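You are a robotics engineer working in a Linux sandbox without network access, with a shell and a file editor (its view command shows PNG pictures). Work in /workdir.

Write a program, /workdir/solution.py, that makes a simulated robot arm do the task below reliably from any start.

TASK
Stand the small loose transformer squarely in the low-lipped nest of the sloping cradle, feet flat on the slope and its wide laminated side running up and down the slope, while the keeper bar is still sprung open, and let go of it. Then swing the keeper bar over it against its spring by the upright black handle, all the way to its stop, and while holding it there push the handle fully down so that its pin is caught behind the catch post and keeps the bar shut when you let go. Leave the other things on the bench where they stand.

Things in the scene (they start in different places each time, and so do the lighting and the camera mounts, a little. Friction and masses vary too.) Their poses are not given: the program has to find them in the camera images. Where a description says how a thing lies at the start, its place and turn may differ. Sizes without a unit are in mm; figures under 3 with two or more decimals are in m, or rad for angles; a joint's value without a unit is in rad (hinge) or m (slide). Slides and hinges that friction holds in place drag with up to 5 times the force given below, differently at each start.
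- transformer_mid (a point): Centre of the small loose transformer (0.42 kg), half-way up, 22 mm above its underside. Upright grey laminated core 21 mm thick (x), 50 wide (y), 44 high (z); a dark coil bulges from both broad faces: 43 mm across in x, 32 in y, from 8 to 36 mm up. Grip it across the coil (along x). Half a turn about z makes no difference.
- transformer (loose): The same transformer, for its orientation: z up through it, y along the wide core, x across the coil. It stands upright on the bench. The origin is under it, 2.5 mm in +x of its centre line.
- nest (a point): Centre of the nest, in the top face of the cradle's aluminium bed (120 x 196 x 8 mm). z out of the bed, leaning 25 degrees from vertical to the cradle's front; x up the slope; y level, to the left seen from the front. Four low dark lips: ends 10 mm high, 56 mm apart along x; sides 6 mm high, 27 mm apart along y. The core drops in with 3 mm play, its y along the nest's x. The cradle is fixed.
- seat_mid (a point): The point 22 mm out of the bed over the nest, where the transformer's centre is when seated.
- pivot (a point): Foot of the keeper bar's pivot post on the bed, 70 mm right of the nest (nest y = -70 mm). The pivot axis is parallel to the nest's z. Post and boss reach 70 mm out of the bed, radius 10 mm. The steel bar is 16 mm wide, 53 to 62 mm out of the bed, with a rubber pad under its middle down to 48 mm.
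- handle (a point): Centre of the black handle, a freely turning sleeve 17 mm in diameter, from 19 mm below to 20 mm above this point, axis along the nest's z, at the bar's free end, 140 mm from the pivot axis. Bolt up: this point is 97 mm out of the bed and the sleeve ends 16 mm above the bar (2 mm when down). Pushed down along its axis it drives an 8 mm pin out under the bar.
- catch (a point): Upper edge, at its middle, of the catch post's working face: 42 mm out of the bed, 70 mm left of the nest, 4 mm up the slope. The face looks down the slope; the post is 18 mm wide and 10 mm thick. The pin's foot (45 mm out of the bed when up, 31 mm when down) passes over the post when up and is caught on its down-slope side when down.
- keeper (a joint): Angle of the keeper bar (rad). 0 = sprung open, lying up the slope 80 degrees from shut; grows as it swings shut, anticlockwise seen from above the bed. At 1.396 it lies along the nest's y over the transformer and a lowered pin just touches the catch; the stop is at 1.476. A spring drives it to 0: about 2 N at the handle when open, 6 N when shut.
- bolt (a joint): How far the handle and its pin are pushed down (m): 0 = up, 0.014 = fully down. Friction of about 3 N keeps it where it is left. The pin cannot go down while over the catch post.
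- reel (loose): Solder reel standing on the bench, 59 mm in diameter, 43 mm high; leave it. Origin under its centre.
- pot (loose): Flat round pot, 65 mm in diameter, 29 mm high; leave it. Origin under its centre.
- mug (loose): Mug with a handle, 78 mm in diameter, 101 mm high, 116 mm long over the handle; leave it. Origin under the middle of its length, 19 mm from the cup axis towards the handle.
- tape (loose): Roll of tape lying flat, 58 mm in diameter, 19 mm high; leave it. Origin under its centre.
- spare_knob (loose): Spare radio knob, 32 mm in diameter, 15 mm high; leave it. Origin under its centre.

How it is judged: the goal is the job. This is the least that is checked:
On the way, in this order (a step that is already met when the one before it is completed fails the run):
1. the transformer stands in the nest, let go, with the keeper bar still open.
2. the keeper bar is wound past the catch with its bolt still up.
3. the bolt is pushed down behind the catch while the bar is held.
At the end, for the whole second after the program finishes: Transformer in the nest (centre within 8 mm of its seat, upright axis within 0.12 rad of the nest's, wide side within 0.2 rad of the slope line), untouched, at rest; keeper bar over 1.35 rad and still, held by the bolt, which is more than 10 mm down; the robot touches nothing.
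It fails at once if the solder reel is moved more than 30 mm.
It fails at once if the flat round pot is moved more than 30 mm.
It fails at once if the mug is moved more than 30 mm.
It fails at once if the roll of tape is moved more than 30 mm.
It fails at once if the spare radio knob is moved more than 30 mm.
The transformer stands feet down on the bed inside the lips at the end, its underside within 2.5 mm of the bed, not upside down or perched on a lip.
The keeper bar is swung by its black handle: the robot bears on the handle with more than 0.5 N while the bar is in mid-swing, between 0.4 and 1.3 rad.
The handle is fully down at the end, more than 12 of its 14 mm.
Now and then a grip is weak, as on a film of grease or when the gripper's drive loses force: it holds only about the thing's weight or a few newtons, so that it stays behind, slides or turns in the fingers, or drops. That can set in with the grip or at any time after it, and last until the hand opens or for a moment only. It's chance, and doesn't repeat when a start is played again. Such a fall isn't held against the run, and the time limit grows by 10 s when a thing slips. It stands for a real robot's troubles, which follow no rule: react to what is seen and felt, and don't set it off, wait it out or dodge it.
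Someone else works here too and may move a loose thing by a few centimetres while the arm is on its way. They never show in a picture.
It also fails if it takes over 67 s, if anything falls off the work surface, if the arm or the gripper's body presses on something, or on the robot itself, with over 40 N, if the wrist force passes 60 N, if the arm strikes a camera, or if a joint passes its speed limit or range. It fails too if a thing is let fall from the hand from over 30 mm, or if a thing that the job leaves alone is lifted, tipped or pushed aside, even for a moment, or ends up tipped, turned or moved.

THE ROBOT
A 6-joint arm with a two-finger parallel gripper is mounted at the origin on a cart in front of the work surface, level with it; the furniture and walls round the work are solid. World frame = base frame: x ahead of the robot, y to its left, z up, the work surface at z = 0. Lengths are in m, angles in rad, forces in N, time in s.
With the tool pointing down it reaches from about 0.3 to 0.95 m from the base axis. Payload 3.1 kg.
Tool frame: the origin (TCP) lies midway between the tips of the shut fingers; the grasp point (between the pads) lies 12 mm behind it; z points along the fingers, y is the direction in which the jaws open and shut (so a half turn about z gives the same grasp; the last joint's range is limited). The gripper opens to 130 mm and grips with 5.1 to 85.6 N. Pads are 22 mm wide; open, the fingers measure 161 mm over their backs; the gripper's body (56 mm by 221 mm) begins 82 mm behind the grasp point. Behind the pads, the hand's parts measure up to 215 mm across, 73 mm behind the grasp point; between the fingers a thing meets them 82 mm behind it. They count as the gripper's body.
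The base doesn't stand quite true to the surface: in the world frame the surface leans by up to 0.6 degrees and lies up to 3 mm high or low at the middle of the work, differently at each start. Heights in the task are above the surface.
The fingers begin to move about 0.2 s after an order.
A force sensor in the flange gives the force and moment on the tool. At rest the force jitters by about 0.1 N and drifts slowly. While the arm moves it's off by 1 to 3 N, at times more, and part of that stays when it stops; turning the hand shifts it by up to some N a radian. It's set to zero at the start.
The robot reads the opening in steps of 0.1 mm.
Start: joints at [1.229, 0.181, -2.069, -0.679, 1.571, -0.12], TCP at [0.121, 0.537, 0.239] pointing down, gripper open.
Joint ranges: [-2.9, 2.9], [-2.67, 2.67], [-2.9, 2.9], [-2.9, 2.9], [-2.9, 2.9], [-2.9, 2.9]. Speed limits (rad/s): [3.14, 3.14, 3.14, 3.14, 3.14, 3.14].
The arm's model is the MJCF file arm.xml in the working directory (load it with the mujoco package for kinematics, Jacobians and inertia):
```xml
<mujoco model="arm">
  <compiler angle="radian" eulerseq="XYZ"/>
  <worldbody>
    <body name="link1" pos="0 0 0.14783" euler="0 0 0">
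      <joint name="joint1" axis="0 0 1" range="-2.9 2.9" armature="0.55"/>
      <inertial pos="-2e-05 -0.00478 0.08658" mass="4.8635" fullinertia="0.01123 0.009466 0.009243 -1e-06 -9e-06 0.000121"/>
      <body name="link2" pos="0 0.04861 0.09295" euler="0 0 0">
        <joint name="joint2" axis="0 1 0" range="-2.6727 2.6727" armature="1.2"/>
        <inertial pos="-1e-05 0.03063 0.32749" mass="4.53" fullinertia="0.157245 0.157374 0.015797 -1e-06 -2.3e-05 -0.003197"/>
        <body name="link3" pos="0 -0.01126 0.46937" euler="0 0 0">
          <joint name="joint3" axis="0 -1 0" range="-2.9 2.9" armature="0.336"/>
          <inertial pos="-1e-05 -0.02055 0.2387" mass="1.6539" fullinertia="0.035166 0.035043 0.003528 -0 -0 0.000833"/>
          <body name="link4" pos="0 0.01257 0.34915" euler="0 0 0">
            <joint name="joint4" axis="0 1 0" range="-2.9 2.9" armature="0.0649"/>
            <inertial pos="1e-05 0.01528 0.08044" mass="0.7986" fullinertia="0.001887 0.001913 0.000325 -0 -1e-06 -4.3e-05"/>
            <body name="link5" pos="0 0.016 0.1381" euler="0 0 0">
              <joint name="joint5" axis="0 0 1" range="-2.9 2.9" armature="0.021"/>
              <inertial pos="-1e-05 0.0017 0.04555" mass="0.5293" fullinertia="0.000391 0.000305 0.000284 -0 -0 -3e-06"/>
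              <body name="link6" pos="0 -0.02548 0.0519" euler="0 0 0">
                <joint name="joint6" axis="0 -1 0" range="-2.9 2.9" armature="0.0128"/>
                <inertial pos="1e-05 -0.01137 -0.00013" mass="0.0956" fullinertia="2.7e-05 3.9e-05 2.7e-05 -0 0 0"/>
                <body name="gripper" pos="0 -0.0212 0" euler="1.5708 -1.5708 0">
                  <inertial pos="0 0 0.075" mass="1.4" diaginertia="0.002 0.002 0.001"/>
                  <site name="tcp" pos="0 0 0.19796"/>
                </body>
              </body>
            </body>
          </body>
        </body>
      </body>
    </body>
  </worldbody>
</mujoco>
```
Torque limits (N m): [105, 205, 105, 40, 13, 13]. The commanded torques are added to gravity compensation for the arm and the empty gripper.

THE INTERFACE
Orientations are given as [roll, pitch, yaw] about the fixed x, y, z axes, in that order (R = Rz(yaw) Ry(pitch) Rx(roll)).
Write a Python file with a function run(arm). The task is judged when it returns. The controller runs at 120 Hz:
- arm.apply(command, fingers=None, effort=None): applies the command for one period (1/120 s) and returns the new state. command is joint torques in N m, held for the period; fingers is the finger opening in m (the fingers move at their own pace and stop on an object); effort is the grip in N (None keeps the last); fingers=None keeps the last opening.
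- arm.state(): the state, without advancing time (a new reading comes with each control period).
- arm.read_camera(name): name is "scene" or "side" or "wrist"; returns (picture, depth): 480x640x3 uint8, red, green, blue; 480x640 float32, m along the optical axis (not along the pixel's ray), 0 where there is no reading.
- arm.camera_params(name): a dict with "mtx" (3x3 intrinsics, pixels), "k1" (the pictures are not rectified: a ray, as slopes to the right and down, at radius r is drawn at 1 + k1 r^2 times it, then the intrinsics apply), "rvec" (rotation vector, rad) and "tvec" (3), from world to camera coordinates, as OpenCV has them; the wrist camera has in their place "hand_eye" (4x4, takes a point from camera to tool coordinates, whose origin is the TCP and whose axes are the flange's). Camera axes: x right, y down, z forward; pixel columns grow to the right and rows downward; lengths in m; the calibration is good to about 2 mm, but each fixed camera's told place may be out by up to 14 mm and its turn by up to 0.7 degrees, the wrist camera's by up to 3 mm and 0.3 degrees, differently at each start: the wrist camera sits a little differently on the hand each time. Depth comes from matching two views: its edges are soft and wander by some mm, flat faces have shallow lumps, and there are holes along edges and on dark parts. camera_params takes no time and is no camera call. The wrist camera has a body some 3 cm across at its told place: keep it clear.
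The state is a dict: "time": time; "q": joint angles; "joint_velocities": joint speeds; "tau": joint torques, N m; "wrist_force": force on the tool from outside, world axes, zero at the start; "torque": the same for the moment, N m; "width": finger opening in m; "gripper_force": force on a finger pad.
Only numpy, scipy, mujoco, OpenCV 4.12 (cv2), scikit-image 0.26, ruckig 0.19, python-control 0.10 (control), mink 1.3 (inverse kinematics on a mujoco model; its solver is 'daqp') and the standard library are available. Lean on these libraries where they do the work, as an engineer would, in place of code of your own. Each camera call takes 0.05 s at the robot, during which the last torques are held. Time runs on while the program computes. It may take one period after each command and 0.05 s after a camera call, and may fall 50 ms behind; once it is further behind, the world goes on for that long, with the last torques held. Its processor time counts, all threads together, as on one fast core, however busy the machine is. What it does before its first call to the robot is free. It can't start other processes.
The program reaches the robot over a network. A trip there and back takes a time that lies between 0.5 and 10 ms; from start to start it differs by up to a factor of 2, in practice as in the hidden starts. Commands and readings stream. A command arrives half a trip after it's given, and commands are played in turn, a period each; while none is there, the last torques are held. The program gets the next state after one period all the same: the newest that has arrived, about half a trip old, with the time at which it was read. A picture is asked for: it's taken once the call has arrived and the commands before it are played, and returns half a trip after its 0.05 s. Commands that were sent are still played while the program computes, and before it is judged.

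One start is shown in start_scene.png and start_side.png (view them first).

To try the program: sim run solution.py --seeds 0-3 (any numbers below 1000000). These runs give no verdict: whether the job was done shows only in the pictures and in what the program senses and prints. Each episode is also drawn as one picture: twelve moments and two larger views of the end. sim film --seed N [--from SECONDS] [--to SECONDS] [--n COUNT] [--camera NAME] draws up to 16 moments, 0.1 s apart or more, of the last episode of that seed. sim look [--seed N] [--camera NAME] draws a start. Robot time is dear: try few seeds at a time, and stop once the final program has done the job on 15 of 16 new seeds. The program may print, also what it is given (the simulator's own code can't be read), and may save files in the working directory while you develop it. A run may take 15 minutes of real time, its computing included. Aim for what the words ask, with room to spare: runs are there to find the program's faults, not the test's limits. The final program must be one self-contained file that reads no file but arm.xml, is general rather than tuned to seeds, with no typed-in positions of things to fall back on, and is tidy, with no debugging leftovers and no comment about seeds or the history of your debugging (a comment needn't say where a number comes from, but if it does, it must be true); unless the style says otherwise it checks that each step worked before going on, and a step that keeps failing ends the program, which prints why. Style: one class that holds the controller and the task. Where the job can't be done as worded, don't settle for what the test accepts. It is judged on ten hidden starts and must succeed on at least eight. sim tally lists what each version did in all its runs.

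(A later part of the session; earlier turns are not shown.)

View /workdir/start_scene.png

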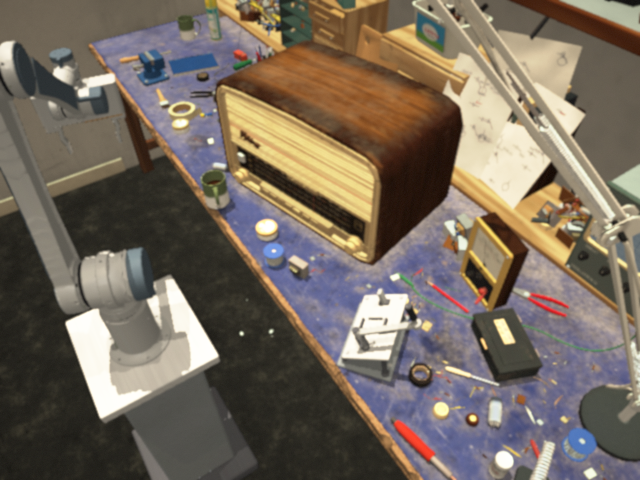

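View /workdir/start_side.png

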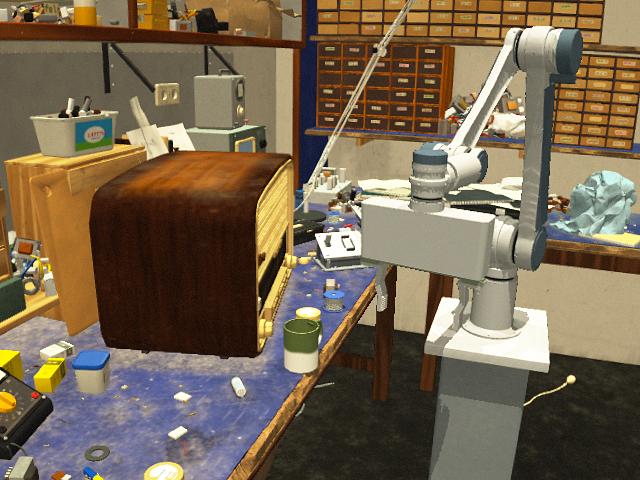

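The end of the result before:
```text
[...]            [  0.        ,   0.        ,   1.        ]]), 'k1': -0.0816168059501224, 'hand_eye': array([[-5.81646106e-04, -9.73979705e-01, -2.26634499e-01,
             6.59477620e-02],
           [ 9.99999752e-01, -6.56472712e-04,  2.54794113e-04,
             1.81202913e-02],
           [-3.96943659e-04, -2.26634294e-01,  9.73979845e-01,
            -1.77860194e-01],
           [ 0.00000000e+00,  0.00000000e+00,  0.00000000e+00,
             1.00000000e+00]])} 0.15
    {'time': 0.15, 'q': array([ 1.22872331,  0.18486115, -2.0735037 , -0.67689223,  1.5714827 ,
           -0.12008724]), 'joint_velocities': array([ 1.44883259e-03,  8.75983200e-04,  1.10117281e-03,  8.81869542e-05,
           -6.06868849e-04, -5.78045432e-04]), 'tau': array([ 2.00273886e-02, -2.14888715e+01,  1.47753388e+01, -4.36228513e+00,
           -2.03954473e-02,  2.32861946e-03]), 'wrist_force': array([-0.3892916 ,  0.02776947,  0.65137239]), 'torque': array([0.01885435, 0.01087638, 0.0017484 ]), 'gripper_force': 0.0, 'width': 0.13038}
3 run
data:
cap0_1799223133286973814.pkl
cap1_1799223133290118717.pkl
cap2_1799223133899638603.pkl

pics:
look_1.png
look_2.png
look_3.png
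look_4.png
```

```bash
cd /workdir; python -c "import matplotlib; print(matplotlib.__version__)"; cat > dev/util.py <<'E'
import numpy as np, cv2, pickle, glob, mujoco
def rays(p):
    K=p['mtx'];u,v=np.meshgrid(np.arange(640),np.arange(480))
    x=(u-K[0,2])/K[0,0];y=(v-K[1,2])/K[1,1]
    a,b=x.copy(),y.copy()
    for _ in range(10):
        s=1+p['k1']*(a*a+b*b);a=x/s;b=y/s
    return np.dstack([a,b,np.ones_like(a)])
def fixedT(p):
    R=cv2.Rodrigues(np.array(p['rvec']))[0];T=np.eye(4);T[:3,:3]=R.T;T[:3,3]=-R.T@p['tvec'];return T
def cloud(d,p,T):
    return (rays(p)*d[...,None])@T[:3,:3].T+T[:3,3]
m=mujoco.MjModel.from_xml_path('/workdir/arm.xml');D=mujoco.MjData(m)
def fk(q):
    D.qpos[:]=q;mujoco.mj_kinematics(m,D);T=np.eye(4);T[:3,:3]=D.site_xmat[0].reshape(3,3);T[:3,3]=D.site_xpos[0];return T
def top(P,C,x0,x1,y0,y1,res,z0,z1,rad=1):
    H=int((x1-x0)/res);W=int((y1-y0)/res)
    ok=(P[:,0]>x0)&(P[:,0]<x1)&(P[:,1]>y0)&(P[:,1]<y1)&(P[:,2]>z0-.02)
    P=P[ok];C=C[ok];o=np.argsort(P[:,2]);P=P[o];C=C[o]
    r=np.clip(((x1-P[:,0])/res).astype(int),0,H-rad);c=np.clip(((y1-P[:,1])/res).astype(int),0,W-rad)
    im=np.zeros((H,W,3),np.uint8);h=im.copy()
    col=cv2.applyColorMap((np.clip((P[:,2]-z0)/(z1-z0),0,1)*255).astype(np.uint8)[:,None],cv2.COLORMAP_TURBO)[:,0]
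    for i in range(rad):
        for j in range(rad):
            im[r+i,c+j]=C[:,::-1];h[r+i,c+j]=col
    return im,h
E
cat > dev/v1.py <<'E'
from util import *
rows=[]
for f in sorted(glob.glob('../data/cap*')):
    o=pickle.load(open(f,'rb'));Ps=[];Cs=[]
    for n in('scene','side'):
        (im,d),p=o[n];T=fixedT(p);print(n,T[:3,3]);P=cloud(d,p,T);Ps.append(P[d>0]);Cs.append(im[d>0])
    a,b=top(Ps[0],Cs[0],0.2,1.0,-.7,.7,.002,-.01,.3,2)
    c,e=top(Ps[1],Cs[1],0.2,1.0,-.7,.7,.002,-.01,.3,2)
    x=np.hstack([a,b])
    for k in np.arange(.2,1.0,.1):cv2.putText(x,'%.1f'%k,(0,int((1-k)/.002)),0,.4,(255,255,255))
    for k in np.arange(-.6,.7,.1):cv2.putText(x,'|%.1f'%k,(700+int((.7-k)/.002),395),0,.4,(255,255,255))
    rows.append(x)
print(fk(o['state']['q']))
cv2.imwrite('../pics/a.png',np.vstack(rows))
E
cd dev; python v1.py
```

View /workdir/pics/a.png

```text
3.11.2
scene [-0.01563044 -0.88949496  1.08357949]
side [-0.00913268  1.47015785  0.66185838]
scene [ 0.0221498  -0.86678094  1.0895317 ]
side [-0.00981935  1.47520173  0.65955894]
scene [-0.00629633 -0.89416765  1.08830482]
side [-0.03296537  1.46712424  0.64334841]
[[ 0.21963298  0.97557261 -0.00440799  0.11971497]
 [ 0.9755239  -0.21966708 -0.00997508  0.53418139]
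 [-0.0106997  -0.00210924 -0.99994053  0.23382772]
 [ 0.          0.          0.          1.        ]]
```

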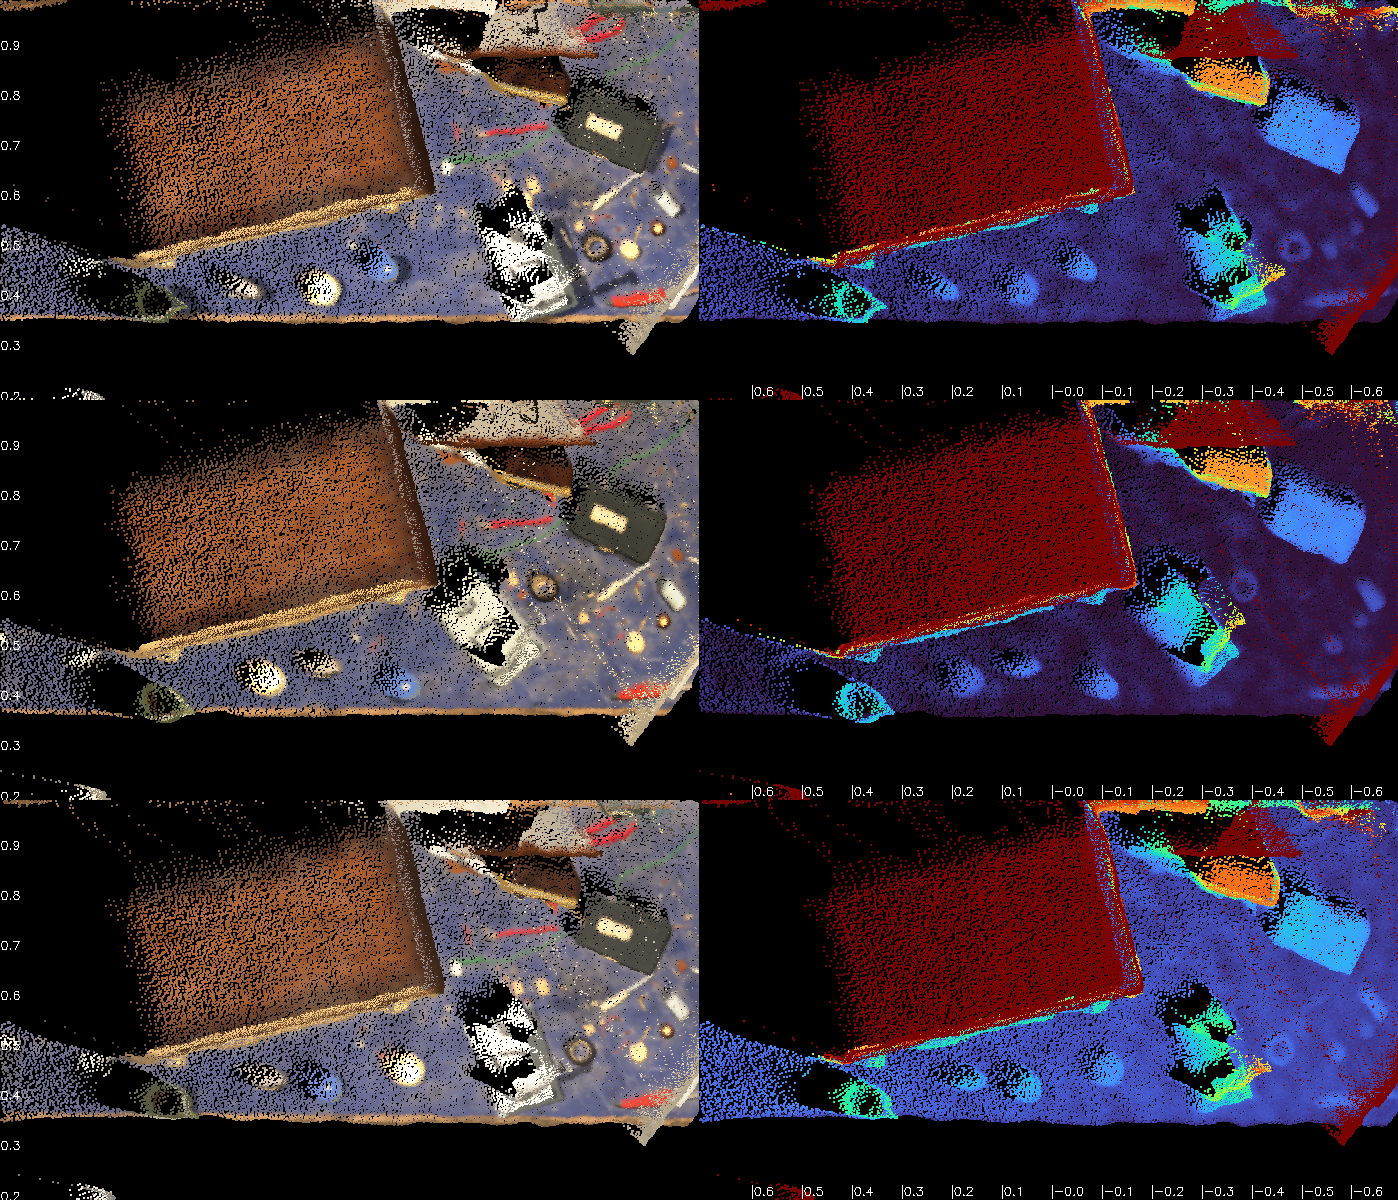

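```bash
cd /workdir; cat > dev/survey.py <<'E'
import numpy as np, pickle, time, os, mujoco, mink
from scipy.spatial.transform import Rotation as Rot
DT=1/120
class C:
    def __init__(s,arm):
        s.arm=arm;s.m=mujoco.MjModel.from_xml_path('arm.xml');s.m.opt.gravity[:]=0;s.d=mujoco.MjData(s.m)
        s.cfg=mink.Configuration(s.m);s.task=mink.FrameTask('tcp','site',1.,1.,lm_damping=1e-6)
        s.s=arm.state();s.q=s.s['q'].copy();s.I=np.zeros(6);s.log=[];s.pics=[];s.w=None
        print(s.s)
    def ik(s,p,R,q):
        s.cfg.update(q);s.task.set_target(mink.SE3.from_rotation_and_translation(mink.SO3.from_matrix(R),np.array(p)))
        for _ in range(30):
            v=mink.solve_ik(s.cfg,[s.task],1.,'daqp',1e-6);v*=min(1,.3/(abs(v).max()+1e-9));s.cfg.integrate_inplace(v,1.)
            if abs(v).max()<1e-5:break
        return s.cfg.q.copy()
    def step(s,q,v,a):
        st=s.s;s.d.qpos[:]=st['q'];s.d.qvel[:]=v;mujoco.mj_forward(s.m,s.d);M=np.zeros((6,6));mujoco.mj_fullM(s.m,s.d,M) if False else None
        for i in range(6):
            e=np.zeros(6);e[i]=1;o=np.zeros(6);mujoco.mj_mulM(s.m,s.d,o,e);M[i]=o
        e=q-st['q'];s.I+=M@(1500*e)*DT
        tau=M@(a+400*e+32*(v-st['joint_velocities']))+s.d.qfrc_bias+s.I
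        s.s=s.arm.apply(tau,fingers=s.w);s.log.append(dict(s.s,qd=q,vd=v,ad=a,cmd=tau,I=s.I.copy()))
    def go(s,q1,T):
        q0=s.q;n=int(T/DT)
        for i in range(1,n+1):
            u=i/n;s.step(q0+(q1-q0)*(10*u**3-15*u**4+6*u**5),(q1-q0)*(30*u**2-60*u**3+30*u**4)/T,(q1-q0)*(60*u-180*u**2+120*u**3)/T**2)
        s.q=q1
    def hold(s,T):
        for i in range(int(T/DT)):s.step(s.q,np.zeros(6),np.zeros(6))
    def snap(s,n='wrist'):
        a=s.s;im=s.arm.read_camera(n);s.s=s.arm.state();s.pics.append((n,im,s.arm.camera_params(n),a,s.s))
def down(yaw,tilt=(0,0,0)):
    return Rot.from_rotvec(tilt).as_matrix()@Rot.from_euler('xyz',[np.pi,0,yaw]).as_matrix()
def run(arm):
    c=C(arm);c.hold(.2);c.snap('scene');c.snap('side')
    for p,R,T,w in [((.33,.17,.25),down(0),1.6,None),((.38,.08,.14),down(0),1.2,None),((.40,-.27,.28),down(0),1.4,.043),((.42,-.24,.23),down(0,(-.36,-.2,0)),1.2,0.),((.36,-.2,.3),down(1.,(-.36,-.2,0)),1.2,.13)]:
        c.w=w;c.go(c.ik(p,R,c.q),T);c.hold(.6);c.snap();c.hold(.05);c.snap();c.snap('side');c.snap('scene')
    t=time.process_time()
    while time.process_time()-t<.6:pass
    c.hold(.5)
    pickle.dump((c.log,c.pics),open(f'data/sv_{time.time_ns()}.pkl','wb'))
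E
sim run dev/survey.py --seeds 1; sim run dev/survey.py --seeds 0; ls data pics; python -c "import mujoco;print(mujoco.__version__, mujoco.mj_fullM.__doc__)"
```

```text
seed 1: ran (13.59 s, 0.62 s of it while the program computed)
  peaks (forces smoothed over 0.04 s; joint_speed as a share of its limit): {'wrist_N': 3.08, 'joint_speed': 0.56}
  printed:
    {'time': 0.0, 'q': array([ 1.23038167,  0.18491887, -2.07357351, -0.67683376,  1.57336372,
           -0.12006961]), 'joint_velocities': array([-0.0007113 ,  0.0007407 , -0.0032699 , -0.00017911,  0.00409868,
            0.0031628 ]), 'tau': array([-1.69861010e-01, -2.18112560e+01,  1.46626978e+01, -4.37442047e+00,
           -2.36824576e-02,  1.33027011e-02]), 'wrist_force': array([0., 0., 0.]), 'torque': array([0.01113792, 0.00742485, 0.00419689]), 'gripper_force': 0.0, 'width': 0.13038}
seed 1 drawn, picture: /workdir/pics/film_4_1.png
1 run
seed 0: ran (13.64 s, 0.67 s of it while the program computed)
  peaks (forces smoothed over 0.04 s; joint_speed as a share of its limit): {'wrist_N': 3.18, 'joint_speed': 0.56}
  printed:
    {'time': 0.0, 'q': array([ 1.22925476,  0.1849272 , -2.07357153, -0.6768273 ,  1.57160501,
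           -0.12008724]), 'joint_velocities': array([ 0.00189478, -0.00109678, -0.00382618, -0.00159334, -0.00315603,
           -0.00012334]), 'tau': array([-7.89578941e-03, -2.19749099e+01,  1.45843286e+01, -4.36709614e+00,
           -4.88450943e-03,  5.71244314e-03]), 'wrist_force': array([0., 0., 0.]), 'torque': array([-6.82960168e-05, -9.60946776e-04,  5.81286698e-04]), 'gripper_force': 0.0, 'width': 0.13038}
seed 0 drawn, picture: /workdir/pics/film_5_0.png
1 run
data:
cap0_1799223133286973814.pkl
cap1_1799223133290118717.pkl
cap2_1799223133899638603.pkl
sv_1799223233592837339.pkl
sv_1799223270011591627.pkl

pics:
a.png
film_4_1.png
film_5_0.png
look_1.png
look_2.png
look_3.png
look_4.png
3.10.0 mj_fullM(m: mujoco._structs.MjModel, d: mujoco._structs.MjData, dst: typing.Annotated[numpy.typing.NDArray[numpy.float64], "[m, n]", "flags.writeable", "flags.c_contiguous"]) -> None

Convert sparse inertia matrix into full (i.e. dense) matrix.
```

```bash
cd /workdir/dev; cat > v2.py <<'E'
from util import *
import matplotlib.pyplot as plt
fs=sorted(glob.glob('../data/sv_*'))
log,pics=pickle.load(open(fs[0],'rb'))
A={k:np.array([l[k] for l in log]) for k in log[0]}
t=A['time'];fig,ax=plt.subplots(7,3,figsize=(20,14))
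for j in range(6):
    ax[j,0].plot(t,(A['qd']-A['q'])[:,j]*1e3);ax[j,0].grid();ax[j,1].plot(t,A['vd'][:,j],t,A['joint_velocities'][:,j]);ax[j,2].plot(t,A['cmd'][:,j],t,A['I'][:,j]);ax[j,2].grid()
ax[6,0].plot(t,A['wrist_force']);ax[6,1].plot(t,A['width']);ax[6,2].plot(t[1:],np.diff(t));ax[6,2].set_ylim(0,.03)
plt.tight_layout();plt.savefig('../pics/a.png',dpi=80)
W=[p for p in pics if p[0]=='wrist'][::2]
rows=[]
for n,(im,d),p,a,b in W[1:]:
    P=cloud(d,p,fk(a['q'])@p['hand_eye']);h=cv2.applyColorMap((np.clip((P[...,2]+.01)/.17,0,1)*255).astype(np.uint8),cv2.COLORMAP_TURBO);h[d==0]=0
    rows.append(np.hstack([im[...,::-1],h]))
cv2.imwrite('../pics/b.png',np.vstack(rows))
E
python v2.py
```

View /workdir/pics/a.png

View /workdir/pics/b.png

View /workdir/pics/film_4_1.png

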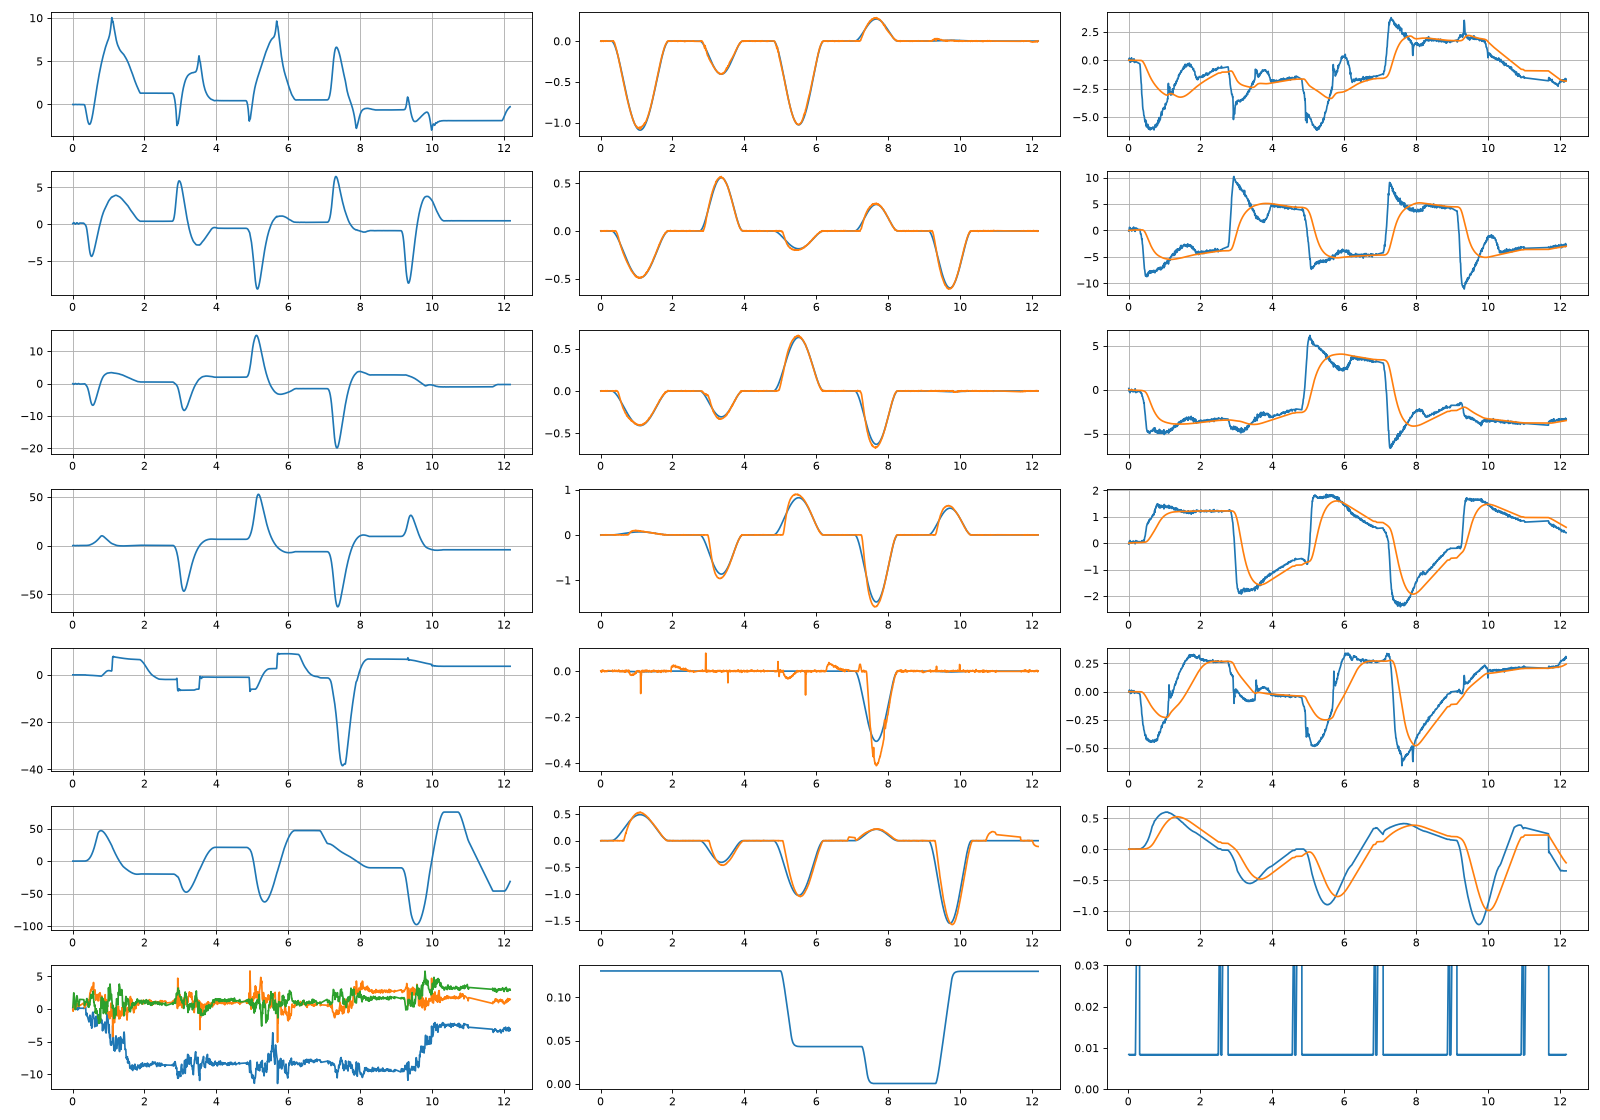

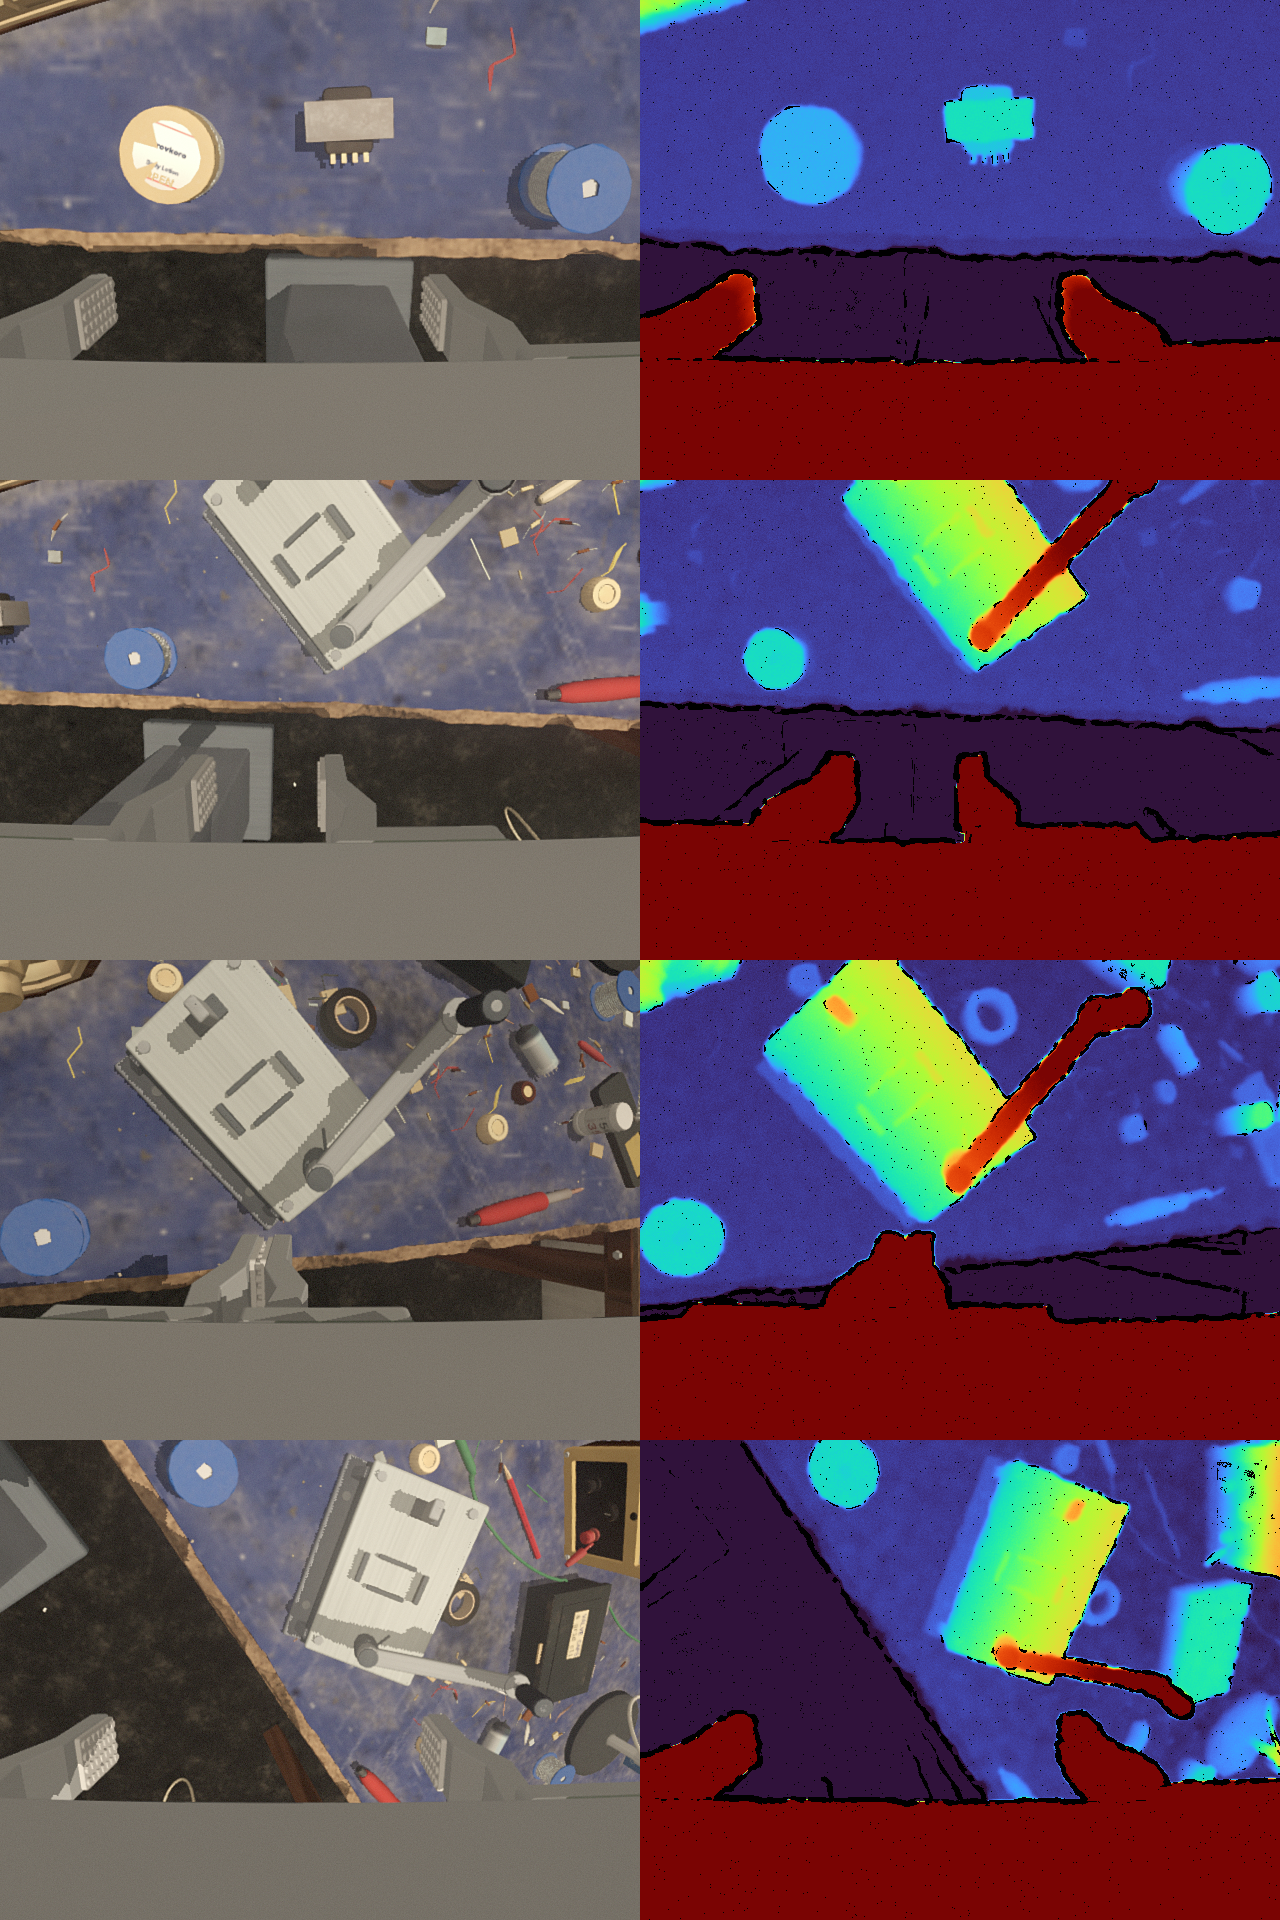

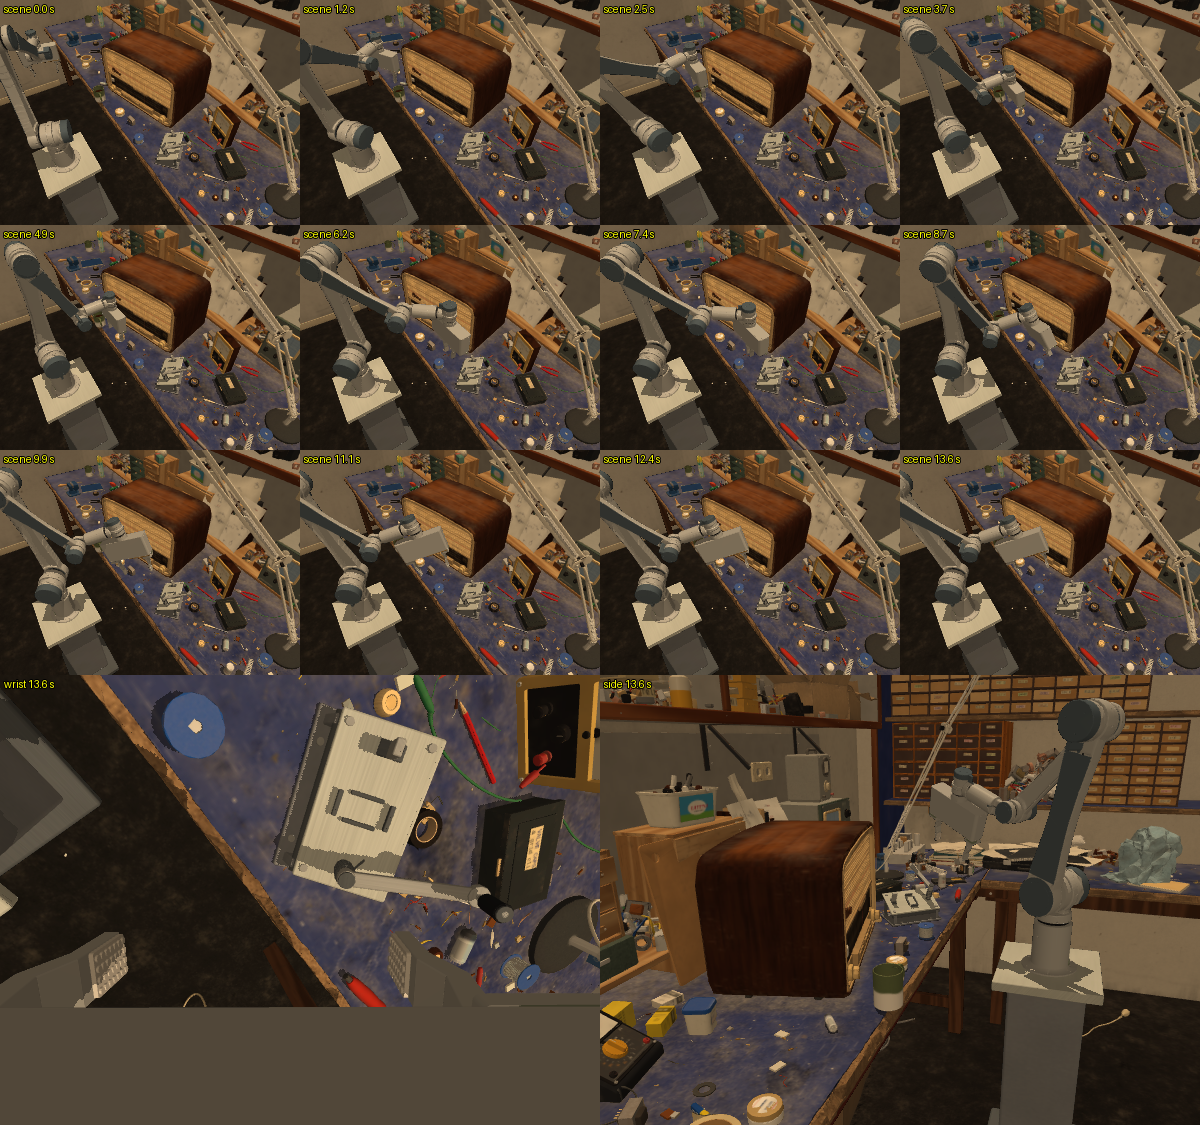

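```bash
cd /workdir; for s in 4 5 6 7 8 9 10 11 12 13 14 15; do sim look --seed $s --camera scene; done > /tmp/l.txt; cd dev; cat > v3.py <<'E'
from util import *
fs=[l.split()[-1] for l in open('/tmp/l.txt')]
ims=[cv2.resize(cv2.imread(f)[160:420,180:460],None,fx=1.6,fy=1.6,interpolation=cv2.INTER_CUBIC) for f in fs]
cv2.imwrite('../pics/a.png',np.vstack([np.hstack(ims[i:i+4]) for i in (0,4,8)]))
import matplotlib.pyplot as plt
from scipy.signal import savgol_filter
m.opt.gravity[:]=0
fig,ax=plt.subplots(2,6,figsize=(22,9))
for k,f in enumerate(sorted(glob.glob('../data/sv_*'))):
    log,pics=pickle.load(open(f,'rb'))
    A={k:np.array([l[k] for l in log]) for k in log[0]}
    v=savgol_filter(A['joint_velocities'],11,2,axis=0);a=savgol_filter(A['joint_velocities'],11,2,deriv=1,delta=1/120,axis=0)
    r=[];g=[]
    for q,vv,aa in zip(A['q'],v,a):
        D.qpos[:]=q;D.qvel[:]=vv;D.qacc[:]=aa;mujoco.mj_inverse(m,D);r.append(D.qfrc_inverse.copy())
        m.opt.gravity[2]=-9.81;D.qvel[:]=0;D.qacc[:]=0;mujoco.mj_inverse(m,D);g.append(D.qfrc_inverse.copy());m.opt.gravity[2]=0
    g=np.array(g)
    res=savgol_filter(np.roll(A['cmd'],1,0),11,2,axis=0)-np.array(r)
    for j in range(6):
        ax[k,j].plot(v[:,j],res[:,j],'.',ms=2);ax[k,j].grid()
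        ok=abs(v[:,j])>.04
        X=np.c_[np.sign(v[ok,j]),v[ok,j],np.ones(ok.sum()),np.sign(v[ok,j])*abs(g[ok,j])]
        print(j,np.linalg.lstsq(X[:,:3],res[ok,j])[0].round(3),np.linalg.lstsq(X,res[ok,j])[0].round(3), abs(g[:,j]).min().round(1),abs(g[:,j]).max().round(1))
    for lag in range(4):print(lag,np.std(np.diff((A['tau']-g-np.roll(A['cmd'],lag,0))[10:],axis=0),axis=0).round(3))
    print(A['time'][:5], np.std(A['joint_velocities'][:20],axis=0),np.std(A['q'][:20],axis=0))
plt.tight_layout();plt.savefig('../pics/b.png',dpi=75)
E
python v3.py
```

View /workdir/pics/a.png

View /workdir/pics/b.png

```text
0 [ 1.909  2.103 -0.023] [ 1.909  2.103 -0.023  0.   ] 0.0 0.0
1 [ 4.754e+00  1.838e+00 -4.000e-03] [3.531 2.221 0.004 0.083] 6.7 21.3
2 [ 3.444  1.544 -0.042] [ 2.646  1.522 -0.022  0.06 ] 9.6 15.9
3 [1.198 0.678 0.003] [0.886 0.673 0.001 0.071] 4.3 4.7
4 [ 0.148  0.671 -0.148] [ 0.14   0.692 -0.14   0.061] 0.0 0.3
5 [0.286 0.588 0.   ] [ 0.286  0.587  0.    66.82 ] 0.0 0.0
0 [0.292 0.137 0.105 0.034 0.052 0.019]
1 [0.33  0.405 0.225 0.069 0.045 0.024]
2 [0.269 0.333 0.184 0.053 0.051 0.024]
3 [0.288 0.362 0.204 0.065 0.049 0.024]
[0.0083 0.0167 0.025  0.0333 0.0417] [0.00226344 0.00191106 0.00172899 0.00237186 0.00216365 0.00155127] [7.32546389e-06 6.79433190e-05 8.00338983e-05 7.01676261e-05
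 6.55911564e-06 1.56870581e-06]
0 [ 1.914  2.115 -0.006] [ 1.914  2.115 -0.006  0.   ] 0.0 0.0
1 [ 4.756e+00  1.858e+00 -4.000e-03] [3.533e+00 2.233e+00 3.000e-03 8.400e-02] 6.7 21.3
2 [ 3.436  1.551 -0.041] [ 2.628  1.53  -0.021  0.061] 9.6 15.9
3 [1.198 0.678 0.003] [0.868 0.672 0.001 0.075] 4.3 4.7
4 [ 0.143  0.717 -0.143] [ 0.131  0.75  -0.131  0.082] 0.0 0.3
5 [0.286 0.588 0.   ] [ 0.285  0.588  0.    62.15 ] 0.0 0.0
0 [0.257 0.143 0.102 0.034 0.043 0.02 ]
1 [0.314 0.408 0.228 0.072 0.043 0.024]
2 [0.282 0.335 0.187 0.056 0.043 0.025]
3 [0.272 0.364 0.206 0.066 0.044 0.024]
[0.0083 0.0167 0.025  0.0333 0.0417] [0.0021114  0.0018624  0.0015796  0.00233089 0.00160504 0.00227593] [2.00398607e-05 6.89330239e-05 8.14585044e-05 7.05875984e-05
 5.90384494e-06 1.42365241e-06]
```

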